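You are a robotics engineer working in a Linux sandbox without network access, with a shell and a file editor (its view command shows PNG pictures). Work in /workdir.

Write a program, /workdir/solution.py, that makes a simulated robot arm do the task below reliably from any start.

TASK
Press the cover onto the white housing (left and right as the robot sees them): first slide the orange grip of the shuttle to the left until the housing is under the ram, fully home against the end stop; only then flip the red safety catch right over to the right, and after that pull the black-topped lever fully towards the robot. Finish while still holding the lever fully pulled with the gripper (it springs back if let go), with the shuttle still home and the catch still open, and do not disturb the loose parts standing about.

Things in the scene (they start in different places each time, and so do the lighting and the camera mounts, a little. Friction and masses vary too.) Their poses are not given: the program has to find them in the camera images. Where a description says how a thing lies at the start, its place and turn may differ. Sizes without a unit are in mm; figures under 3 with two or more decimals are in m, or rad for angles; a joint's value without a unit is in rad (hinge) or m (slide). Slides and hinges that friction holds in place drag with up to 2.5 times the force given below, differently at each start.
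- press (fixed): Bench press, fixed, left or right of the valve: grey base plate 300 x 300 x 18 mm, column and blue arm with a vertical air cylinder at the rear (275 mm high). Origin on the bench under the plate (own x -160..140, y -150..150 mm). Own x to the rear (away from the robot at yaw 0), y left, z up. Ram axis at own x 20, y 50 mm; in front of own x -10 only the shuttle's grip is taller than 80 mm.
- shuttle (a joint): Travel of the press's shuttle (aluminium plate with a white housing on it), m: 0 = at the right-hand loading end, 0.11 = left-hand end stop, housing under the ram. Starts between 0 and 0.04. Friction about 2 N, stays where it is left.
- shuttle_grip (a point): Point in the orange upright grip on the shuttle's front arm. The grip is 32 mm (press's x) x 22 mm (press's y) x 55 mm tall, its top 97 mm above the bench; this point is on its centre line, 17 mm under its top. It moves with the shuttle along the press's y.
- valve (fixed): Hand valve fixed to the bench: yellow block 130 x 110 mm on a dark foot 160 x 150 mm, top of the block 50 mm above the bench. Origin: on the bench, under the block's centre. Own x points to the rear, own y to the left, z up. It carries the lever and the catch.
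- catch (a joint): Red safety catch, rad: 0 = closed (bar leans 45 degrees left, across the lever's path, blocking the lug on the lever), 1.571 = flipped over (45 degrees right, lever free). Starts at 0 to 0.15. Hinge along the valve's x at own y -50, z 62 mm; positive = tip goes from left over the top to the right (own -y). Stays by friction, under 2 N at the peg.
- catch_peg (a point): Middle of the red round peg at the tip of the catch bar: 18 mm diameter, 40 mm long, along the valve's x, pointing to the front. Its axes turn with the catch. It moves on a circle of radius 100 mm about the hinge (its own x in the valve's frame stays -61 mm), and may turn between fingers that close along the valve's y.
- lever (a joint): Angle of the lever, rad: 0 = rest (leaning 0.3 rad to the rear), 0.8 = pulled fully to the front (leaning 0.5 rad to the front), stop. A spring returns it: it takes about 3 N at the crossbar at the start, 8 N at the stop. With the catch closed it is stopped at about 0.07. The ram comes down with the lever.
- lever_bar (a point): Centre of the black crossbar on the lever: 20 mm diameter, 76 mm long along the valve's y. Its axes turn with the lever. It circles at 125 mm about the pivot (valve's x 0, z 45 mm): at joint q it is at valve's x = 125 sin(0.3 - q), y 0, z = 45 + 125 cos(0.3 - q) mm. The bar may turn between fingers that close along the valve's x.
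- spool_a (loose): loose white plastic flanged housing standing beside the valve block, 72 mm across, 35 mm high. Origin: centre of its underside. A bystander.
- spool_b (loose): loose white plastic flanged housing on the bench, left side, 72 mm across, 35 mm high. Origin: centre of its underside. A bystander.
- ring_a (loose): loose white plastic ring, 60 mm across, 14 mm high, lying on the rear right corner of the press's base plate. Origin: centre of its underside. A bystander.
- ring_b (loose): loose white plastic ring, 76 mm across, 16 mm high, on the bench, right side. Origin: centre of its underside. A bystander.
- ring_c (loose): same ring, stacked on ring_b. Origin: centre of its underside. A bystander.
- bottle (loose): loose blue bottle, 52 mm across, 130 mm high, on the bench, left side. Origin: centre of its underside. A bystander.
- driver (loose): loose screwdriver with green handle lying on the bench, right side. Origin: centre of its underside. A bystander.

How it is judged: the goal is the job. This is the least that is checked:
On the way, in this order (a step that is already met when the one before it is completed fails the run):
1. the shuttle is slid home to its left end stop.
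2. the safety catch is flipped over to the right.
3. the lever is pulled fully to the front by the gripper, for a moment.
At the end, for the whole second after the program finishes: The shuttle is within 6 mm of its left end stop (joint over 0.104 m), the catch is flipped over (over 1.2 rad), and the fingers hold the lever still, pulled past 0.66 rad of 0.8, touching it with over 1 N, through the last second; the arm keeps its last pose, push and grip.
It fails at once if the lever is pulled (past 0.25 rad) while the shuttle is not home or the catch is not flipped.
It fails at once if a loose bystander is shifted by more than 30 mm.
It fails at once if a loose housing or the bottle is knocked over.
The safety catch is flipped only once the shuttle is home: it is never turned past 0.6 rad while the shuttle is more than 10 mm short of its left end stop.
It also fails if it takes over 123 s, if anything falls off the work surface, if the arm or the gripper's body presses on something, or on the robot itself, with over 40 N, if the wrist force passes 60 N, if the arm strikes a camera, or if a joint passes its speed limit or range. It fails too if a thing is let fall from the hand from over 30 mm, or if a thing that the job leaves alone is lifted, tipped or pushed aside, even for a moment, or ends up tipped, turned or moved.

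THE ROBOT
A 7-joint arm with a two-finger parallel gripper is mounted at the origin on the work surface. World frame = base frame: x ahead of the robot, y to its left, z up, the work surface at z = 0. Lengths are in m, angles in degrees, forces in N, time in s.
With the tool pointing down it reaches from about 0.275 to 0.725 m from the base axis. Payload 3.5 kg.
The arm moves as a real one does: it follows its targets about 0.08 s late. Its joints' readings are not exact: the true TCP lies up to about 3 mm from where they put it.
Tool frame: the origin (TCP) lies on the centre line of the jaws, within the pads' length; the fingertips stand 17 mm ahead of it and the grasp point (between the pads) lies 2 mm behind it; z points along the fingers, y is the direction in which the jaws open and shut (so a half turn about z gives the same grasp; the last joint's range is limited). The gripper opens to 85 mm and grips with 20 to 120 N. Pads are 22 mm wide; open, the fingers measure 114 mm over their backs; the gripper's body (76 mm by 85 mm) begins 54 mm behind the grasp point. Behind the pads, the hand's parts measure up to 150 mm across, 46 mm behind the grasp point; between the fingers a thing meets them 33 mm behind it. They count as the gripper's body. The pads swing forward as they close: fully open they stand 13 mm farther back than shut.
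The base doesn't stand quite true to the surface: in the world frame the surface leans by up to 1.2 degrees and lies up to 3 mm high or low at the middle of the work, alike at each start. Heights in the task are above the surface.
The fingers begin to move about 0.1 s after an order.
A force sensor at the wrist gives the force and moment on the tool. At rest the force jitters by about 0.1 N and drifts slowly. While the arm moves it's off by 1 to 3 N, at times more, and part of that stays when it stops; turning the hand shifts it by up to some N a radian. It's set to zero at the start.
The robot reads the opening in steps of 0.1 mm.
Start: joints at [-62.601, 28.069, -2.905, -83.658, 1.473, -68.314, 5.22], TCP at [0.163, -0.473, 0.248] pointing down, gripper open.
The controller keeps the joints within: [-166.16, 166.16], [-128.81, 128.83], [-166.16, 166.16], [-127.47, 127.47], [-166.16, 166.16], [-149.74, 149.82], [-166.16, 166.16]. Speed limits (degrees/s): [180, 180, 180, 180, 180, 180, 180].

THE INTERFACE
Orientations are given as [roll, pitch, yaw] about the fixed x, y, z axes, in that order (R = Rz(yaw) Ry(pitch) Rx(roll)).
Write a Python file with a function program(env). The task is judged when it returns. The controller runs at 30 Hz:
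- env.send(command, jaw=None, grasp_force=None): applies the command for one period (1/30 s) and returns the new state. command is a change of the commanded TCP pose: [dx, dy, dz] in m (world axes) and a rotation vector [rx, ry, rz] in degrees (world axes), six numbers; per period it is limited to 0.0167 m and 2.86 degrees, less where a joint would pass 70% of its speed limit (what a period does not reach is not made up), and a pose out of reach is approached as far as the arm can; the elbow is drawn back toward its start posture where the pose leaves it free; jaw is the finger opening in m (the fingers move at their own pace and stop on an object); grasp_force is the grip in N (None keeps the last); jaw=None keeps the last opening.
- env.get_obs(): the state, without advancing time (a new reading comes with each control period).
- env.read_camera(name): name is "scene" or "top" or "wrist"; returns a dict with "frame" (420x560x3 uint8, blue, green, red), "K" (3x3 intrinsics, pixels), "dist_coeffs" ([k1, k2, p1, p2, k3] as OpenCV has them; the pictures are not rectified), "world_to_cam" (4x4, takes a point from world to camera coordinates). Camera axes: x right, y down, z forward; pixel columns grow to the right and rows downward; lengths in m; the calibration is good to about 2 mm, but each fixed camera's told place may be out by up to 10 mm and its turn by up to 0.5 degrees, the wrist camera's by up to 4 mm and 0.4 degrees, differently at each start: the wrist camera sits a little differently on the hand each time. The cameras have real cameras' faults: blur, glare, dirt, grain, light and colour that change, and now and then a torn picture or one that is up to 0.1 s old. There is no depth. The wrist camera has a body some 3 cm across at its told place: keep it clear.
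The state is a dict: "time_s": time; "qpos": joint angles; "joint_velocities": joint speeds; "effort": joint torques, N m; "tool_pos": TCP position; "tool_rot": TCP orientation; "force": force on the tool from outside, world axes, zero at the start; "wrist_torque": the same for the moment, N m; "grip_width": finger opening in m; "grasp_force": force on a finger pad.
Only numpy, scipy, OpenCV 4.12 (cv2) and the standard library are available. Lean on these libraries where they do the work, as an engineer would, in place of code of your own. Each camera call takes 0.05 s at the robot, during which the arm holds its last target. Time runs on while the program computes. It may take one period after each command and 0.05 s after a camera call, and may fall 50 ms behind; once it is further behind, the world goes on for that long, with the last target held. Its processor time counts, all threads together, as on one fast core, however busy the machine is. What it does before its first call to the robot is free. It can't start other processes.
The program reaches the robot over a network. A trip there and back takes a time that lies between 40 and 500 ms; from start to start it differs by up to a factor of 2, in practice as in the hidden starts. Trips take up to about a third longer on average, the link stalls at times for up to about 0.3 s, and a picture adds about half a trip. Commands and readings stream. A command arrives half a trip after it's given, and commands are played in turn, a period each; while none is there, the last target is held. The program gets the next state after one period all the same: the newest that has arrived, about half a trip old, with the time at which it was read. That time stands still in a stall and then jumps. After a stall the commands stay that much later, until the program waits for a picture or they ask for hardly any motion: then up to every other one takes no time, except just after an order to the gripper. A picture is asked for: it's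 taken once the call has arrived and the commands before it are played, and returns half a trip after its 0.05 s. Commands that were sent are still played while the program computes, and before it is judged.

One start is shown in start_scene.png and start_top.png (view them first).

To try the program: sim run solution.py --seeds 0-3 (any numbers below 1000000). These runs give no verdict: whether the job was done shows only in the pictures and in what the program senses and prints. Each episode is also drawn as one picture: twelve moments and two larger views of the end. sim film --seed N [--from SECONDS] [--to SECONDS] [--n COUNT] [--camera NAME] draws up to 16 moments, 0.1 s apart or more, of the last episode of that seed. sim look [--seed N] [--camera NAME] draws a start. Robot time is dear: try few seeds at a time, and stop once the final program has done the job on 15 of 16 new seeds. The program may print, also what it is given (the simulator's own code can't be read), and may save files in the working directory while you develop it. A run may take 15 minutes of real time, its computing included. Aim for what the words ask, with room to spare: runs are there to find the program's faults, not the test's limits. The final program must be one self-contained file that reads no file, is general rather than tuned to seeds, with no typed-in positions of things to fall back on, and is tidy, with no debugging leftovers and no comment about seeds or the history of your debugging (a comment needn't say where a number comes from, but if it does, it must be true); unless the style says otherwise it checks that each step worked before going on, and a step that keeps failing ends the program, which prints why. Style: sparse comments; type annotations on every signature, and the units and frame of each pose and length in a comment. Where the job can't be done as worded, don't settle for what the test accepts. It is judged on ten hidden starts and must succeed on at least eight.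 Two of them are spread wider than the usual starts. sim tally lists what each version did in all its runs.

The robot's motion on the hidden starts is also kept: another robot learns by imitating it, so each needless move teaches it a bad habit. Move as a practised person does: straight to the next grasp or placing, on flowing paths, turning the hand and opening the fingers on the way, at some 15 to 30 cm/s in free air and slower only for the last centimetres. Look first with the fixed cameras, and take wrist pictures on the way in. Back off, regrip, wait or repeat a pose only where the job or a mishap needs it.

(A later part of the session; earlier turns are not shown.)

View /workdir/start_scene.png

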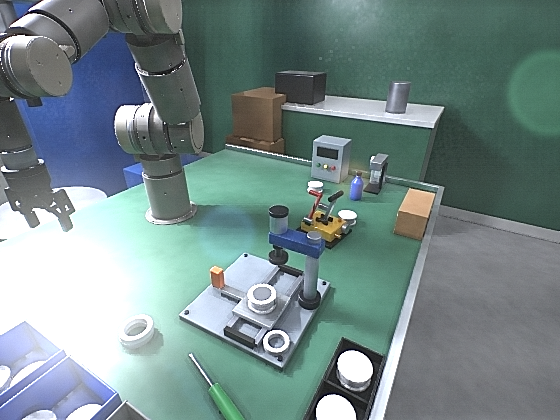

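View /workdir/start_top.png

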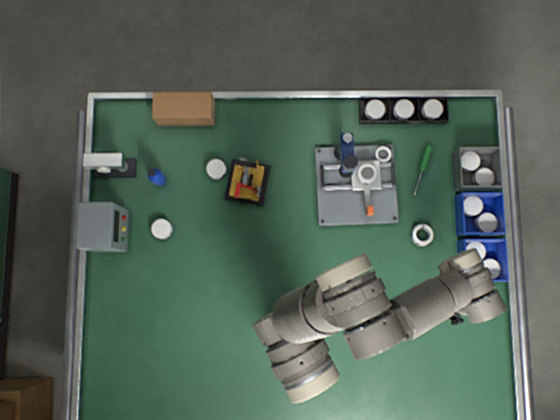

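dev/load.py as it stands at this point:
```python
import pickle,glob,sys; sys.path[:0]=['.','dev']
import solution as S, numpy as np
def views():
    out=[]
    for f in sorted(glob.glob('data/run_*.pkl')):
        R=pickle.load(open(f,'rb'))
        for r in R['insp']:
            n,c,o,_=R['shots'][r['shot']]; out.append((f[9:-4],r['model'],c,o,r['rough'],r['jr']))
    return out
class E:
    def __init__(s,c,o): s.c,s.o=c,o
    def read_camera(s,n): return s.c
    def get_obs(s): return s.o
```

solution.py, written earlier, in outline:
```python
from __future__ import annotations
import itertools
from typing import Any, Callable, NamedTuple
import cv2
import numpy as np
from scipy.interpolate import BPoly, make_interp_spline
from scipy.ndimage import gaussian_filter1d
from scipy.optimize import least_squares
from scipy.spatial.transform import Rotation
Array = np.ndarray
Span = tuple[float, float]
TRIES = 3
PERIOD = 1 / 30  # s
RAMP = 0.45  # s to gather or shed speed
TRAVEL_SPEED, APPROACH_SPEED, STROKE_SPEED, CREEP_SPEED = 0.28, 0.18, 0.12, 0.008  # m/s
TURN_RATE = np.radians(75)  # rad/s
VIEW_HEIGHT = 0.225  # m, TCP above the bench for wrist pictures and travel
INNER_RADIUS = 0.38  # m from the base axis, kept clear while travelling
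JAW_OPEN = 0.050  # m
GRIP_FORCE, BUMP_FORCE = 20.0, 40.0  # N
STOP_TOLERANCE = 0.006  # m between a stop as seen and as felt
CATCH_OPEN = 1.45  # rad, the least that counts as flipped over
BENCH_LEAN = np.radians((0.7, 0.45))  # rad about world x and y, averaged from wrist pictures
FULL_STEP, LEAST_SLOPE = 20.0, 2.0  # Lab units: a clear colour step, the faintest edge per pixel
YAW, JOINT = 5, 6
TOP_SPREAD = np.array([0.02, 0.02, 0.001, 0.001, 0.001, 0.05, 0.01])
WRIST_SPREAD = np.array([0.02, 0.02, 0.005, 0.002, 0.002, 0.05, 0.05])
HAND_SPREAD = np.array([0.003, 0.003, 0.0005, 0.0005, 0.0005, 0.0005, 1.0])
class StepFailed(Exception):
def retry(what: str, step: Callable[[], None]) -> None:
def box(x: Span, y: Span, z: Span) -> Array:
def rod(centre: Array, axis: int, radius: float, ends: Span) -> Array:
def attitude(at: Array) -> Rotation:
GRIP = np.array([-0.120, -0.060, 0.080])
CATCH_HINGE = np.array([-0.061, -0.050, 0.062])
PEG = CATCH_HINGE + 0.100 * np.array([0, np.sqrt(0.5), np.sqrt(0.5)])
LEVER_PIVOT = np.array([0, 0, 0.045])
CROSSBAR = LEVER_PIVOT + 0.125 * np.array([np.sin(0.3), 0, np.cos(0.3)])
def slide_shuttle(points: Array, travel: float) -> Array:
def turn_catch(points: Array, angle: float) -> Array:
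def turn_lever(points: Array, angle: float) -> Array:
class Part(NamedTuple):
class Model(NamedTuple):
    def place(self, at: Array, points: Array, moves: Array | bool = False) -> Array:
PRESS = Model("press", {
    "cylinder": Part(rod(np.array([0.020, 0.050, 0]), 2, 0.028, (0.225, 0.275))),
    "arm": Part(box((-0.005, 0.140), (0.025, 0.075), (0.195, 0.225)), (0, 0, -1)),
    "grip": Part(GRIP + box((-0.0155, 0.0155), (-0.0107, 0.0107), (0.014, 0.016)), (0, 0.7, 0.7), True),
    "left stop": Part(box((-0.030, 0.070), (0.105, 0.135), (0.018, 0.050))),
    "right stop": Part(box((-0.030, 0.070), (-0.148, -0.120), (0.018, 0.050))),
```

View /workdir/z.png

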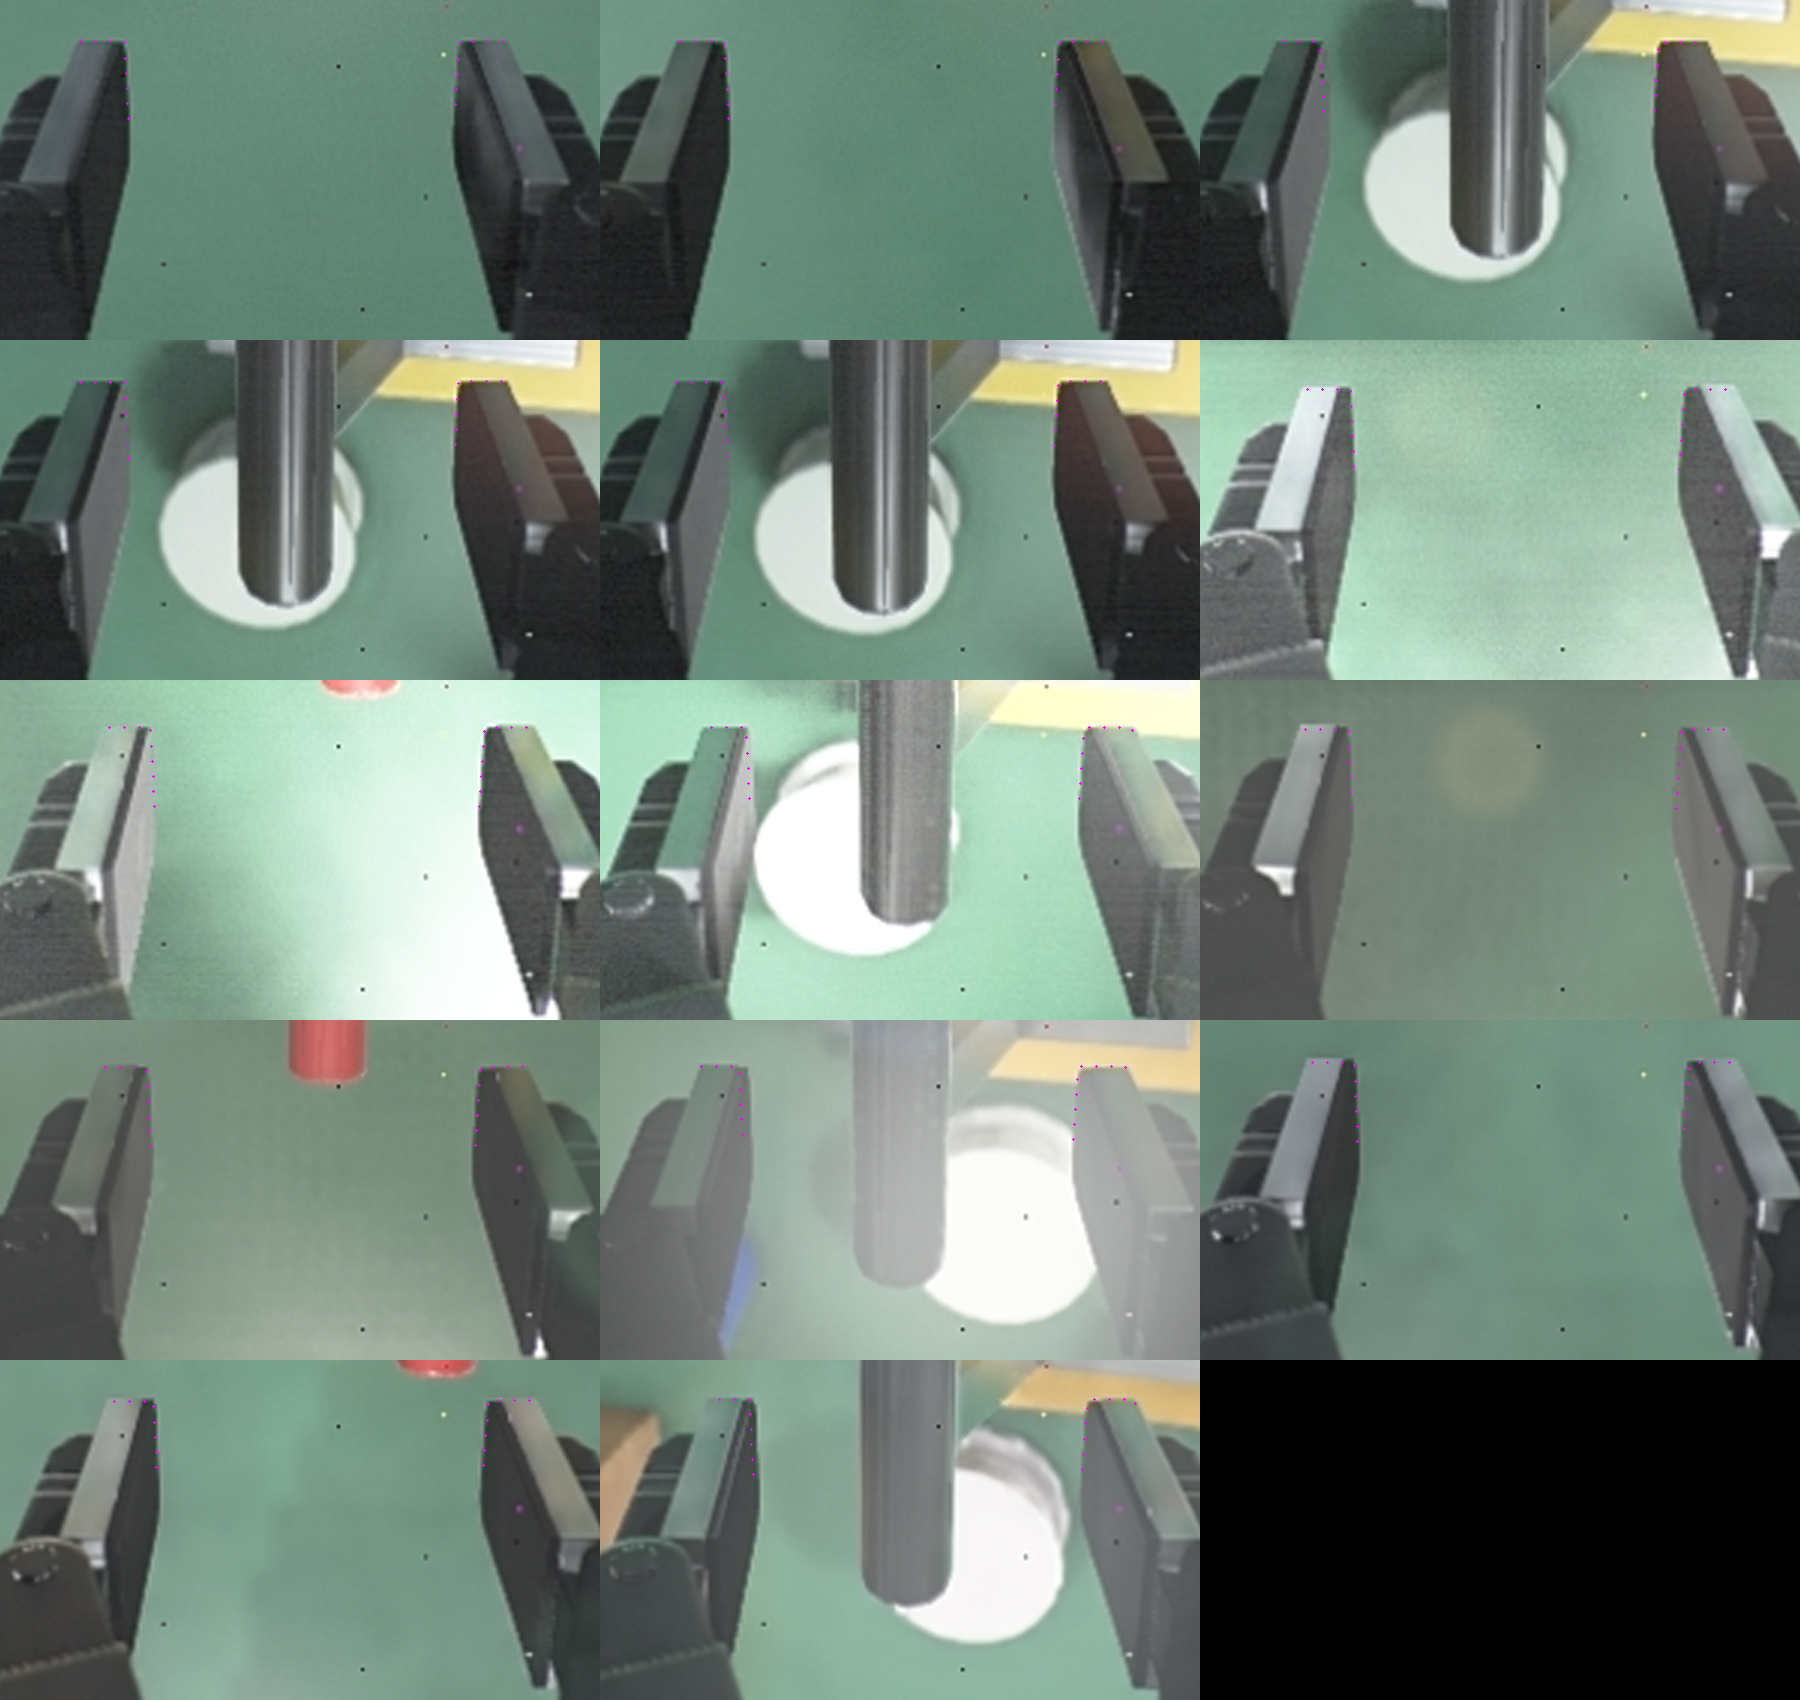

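```bash
cd /workdir; cat > dev/c.py <<'E'
from load import *; from solution import *
np.set_printoptions(suppress=True,linewidth=200,precision=2,sign=' ')
for f in sorted(glob.glob('data/run_*.pkl'))[-3:]:
    R=pickle.load(open(f,'rb')); L=R['log']
    for n,c,o,i in R['shots'][1:]:
        print(f,'tcp in cam',(c['world_to_cam']@np.r_[o['tool_pos'],1])[:3]*1000,'t %.2f'%o['time_s'],'last t %.2f'%L[i-1][2]['time_s'],'next',[np.round((L[i+k][2]['tool_pos']-o['tool_pos'])*1000,1).tolist() for k in (0,3)])
d=pickle.load(open('data/sur_1.pkl','rb')); print((d['w0']['world_to_cam']@np.r_[d['o0']['tool_pos'],1])[:3]*1000)
E
python3 dev/c.py
```

```text
data/run_b_40442.pkl tcp in cam [   3.27   38.44  145.58] t 4.88 last t 4.57 next [[-0.1, 0.0, -0.2], [-0.2, 0.1, -0.4]]
data/run_b_40442.pkl tcp in cam [   3.14   38.71  146.04] t 10.70 last t 10.38 next [[-0.1, -0.1, -0.4], [-0.2, -0.4, -0.6]]
data/run_b_40442.pkl tcp in cam [   3.25   38.58  144.54] t 16.59 last t 16.27 next [[0.2, -0.4, 0.2], [0.2, -0.4, 0.1]]
data/run_b_87274.pkl tcp in cam [   3.85   38.55  145.79] t 3.67 last t 3.12 next [[-0.0, -0.1, 0.0], [-0.1, 0.0, -0.0]]
data/run_b_87274.pkl tcp in cam [   2.81   38.94  145.79] t 10.41 last t 9.84 next [[0.2, 0.1, 0.1], [0.4, 0.3, 0.3]]
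data/run_b_87274.pkl tcp in cam [   2.5    39.17  143.94] t 17.05 last t 16.49 next [[0.2, -0.1, -0.0], [0.3, -0.2, -0.0]]
data/run_b_97044.pkl tcp in cam [   4.03   38.68  145.22] t 3.66 last t 3.24 next [[-0.2, 0.2, -0.2], [-0.2, 0.4, -0.3]]
data/run_b_97044.pkl tcp in cam [   2.58   38.87  145.62] t 10.12 last t 9.70 next [[0.3, 0.4, -0.2], [0.3, 0.2, -0.4]]
data/run_b_97044.pkl tcp in cam [   3.53   38.11  144.89] t 16.32 last t 15.87 next [[0.3, -0.2, 0.1], [0.4, -0.3, 0.1]]
[   3.42   38.72  145.43]
```

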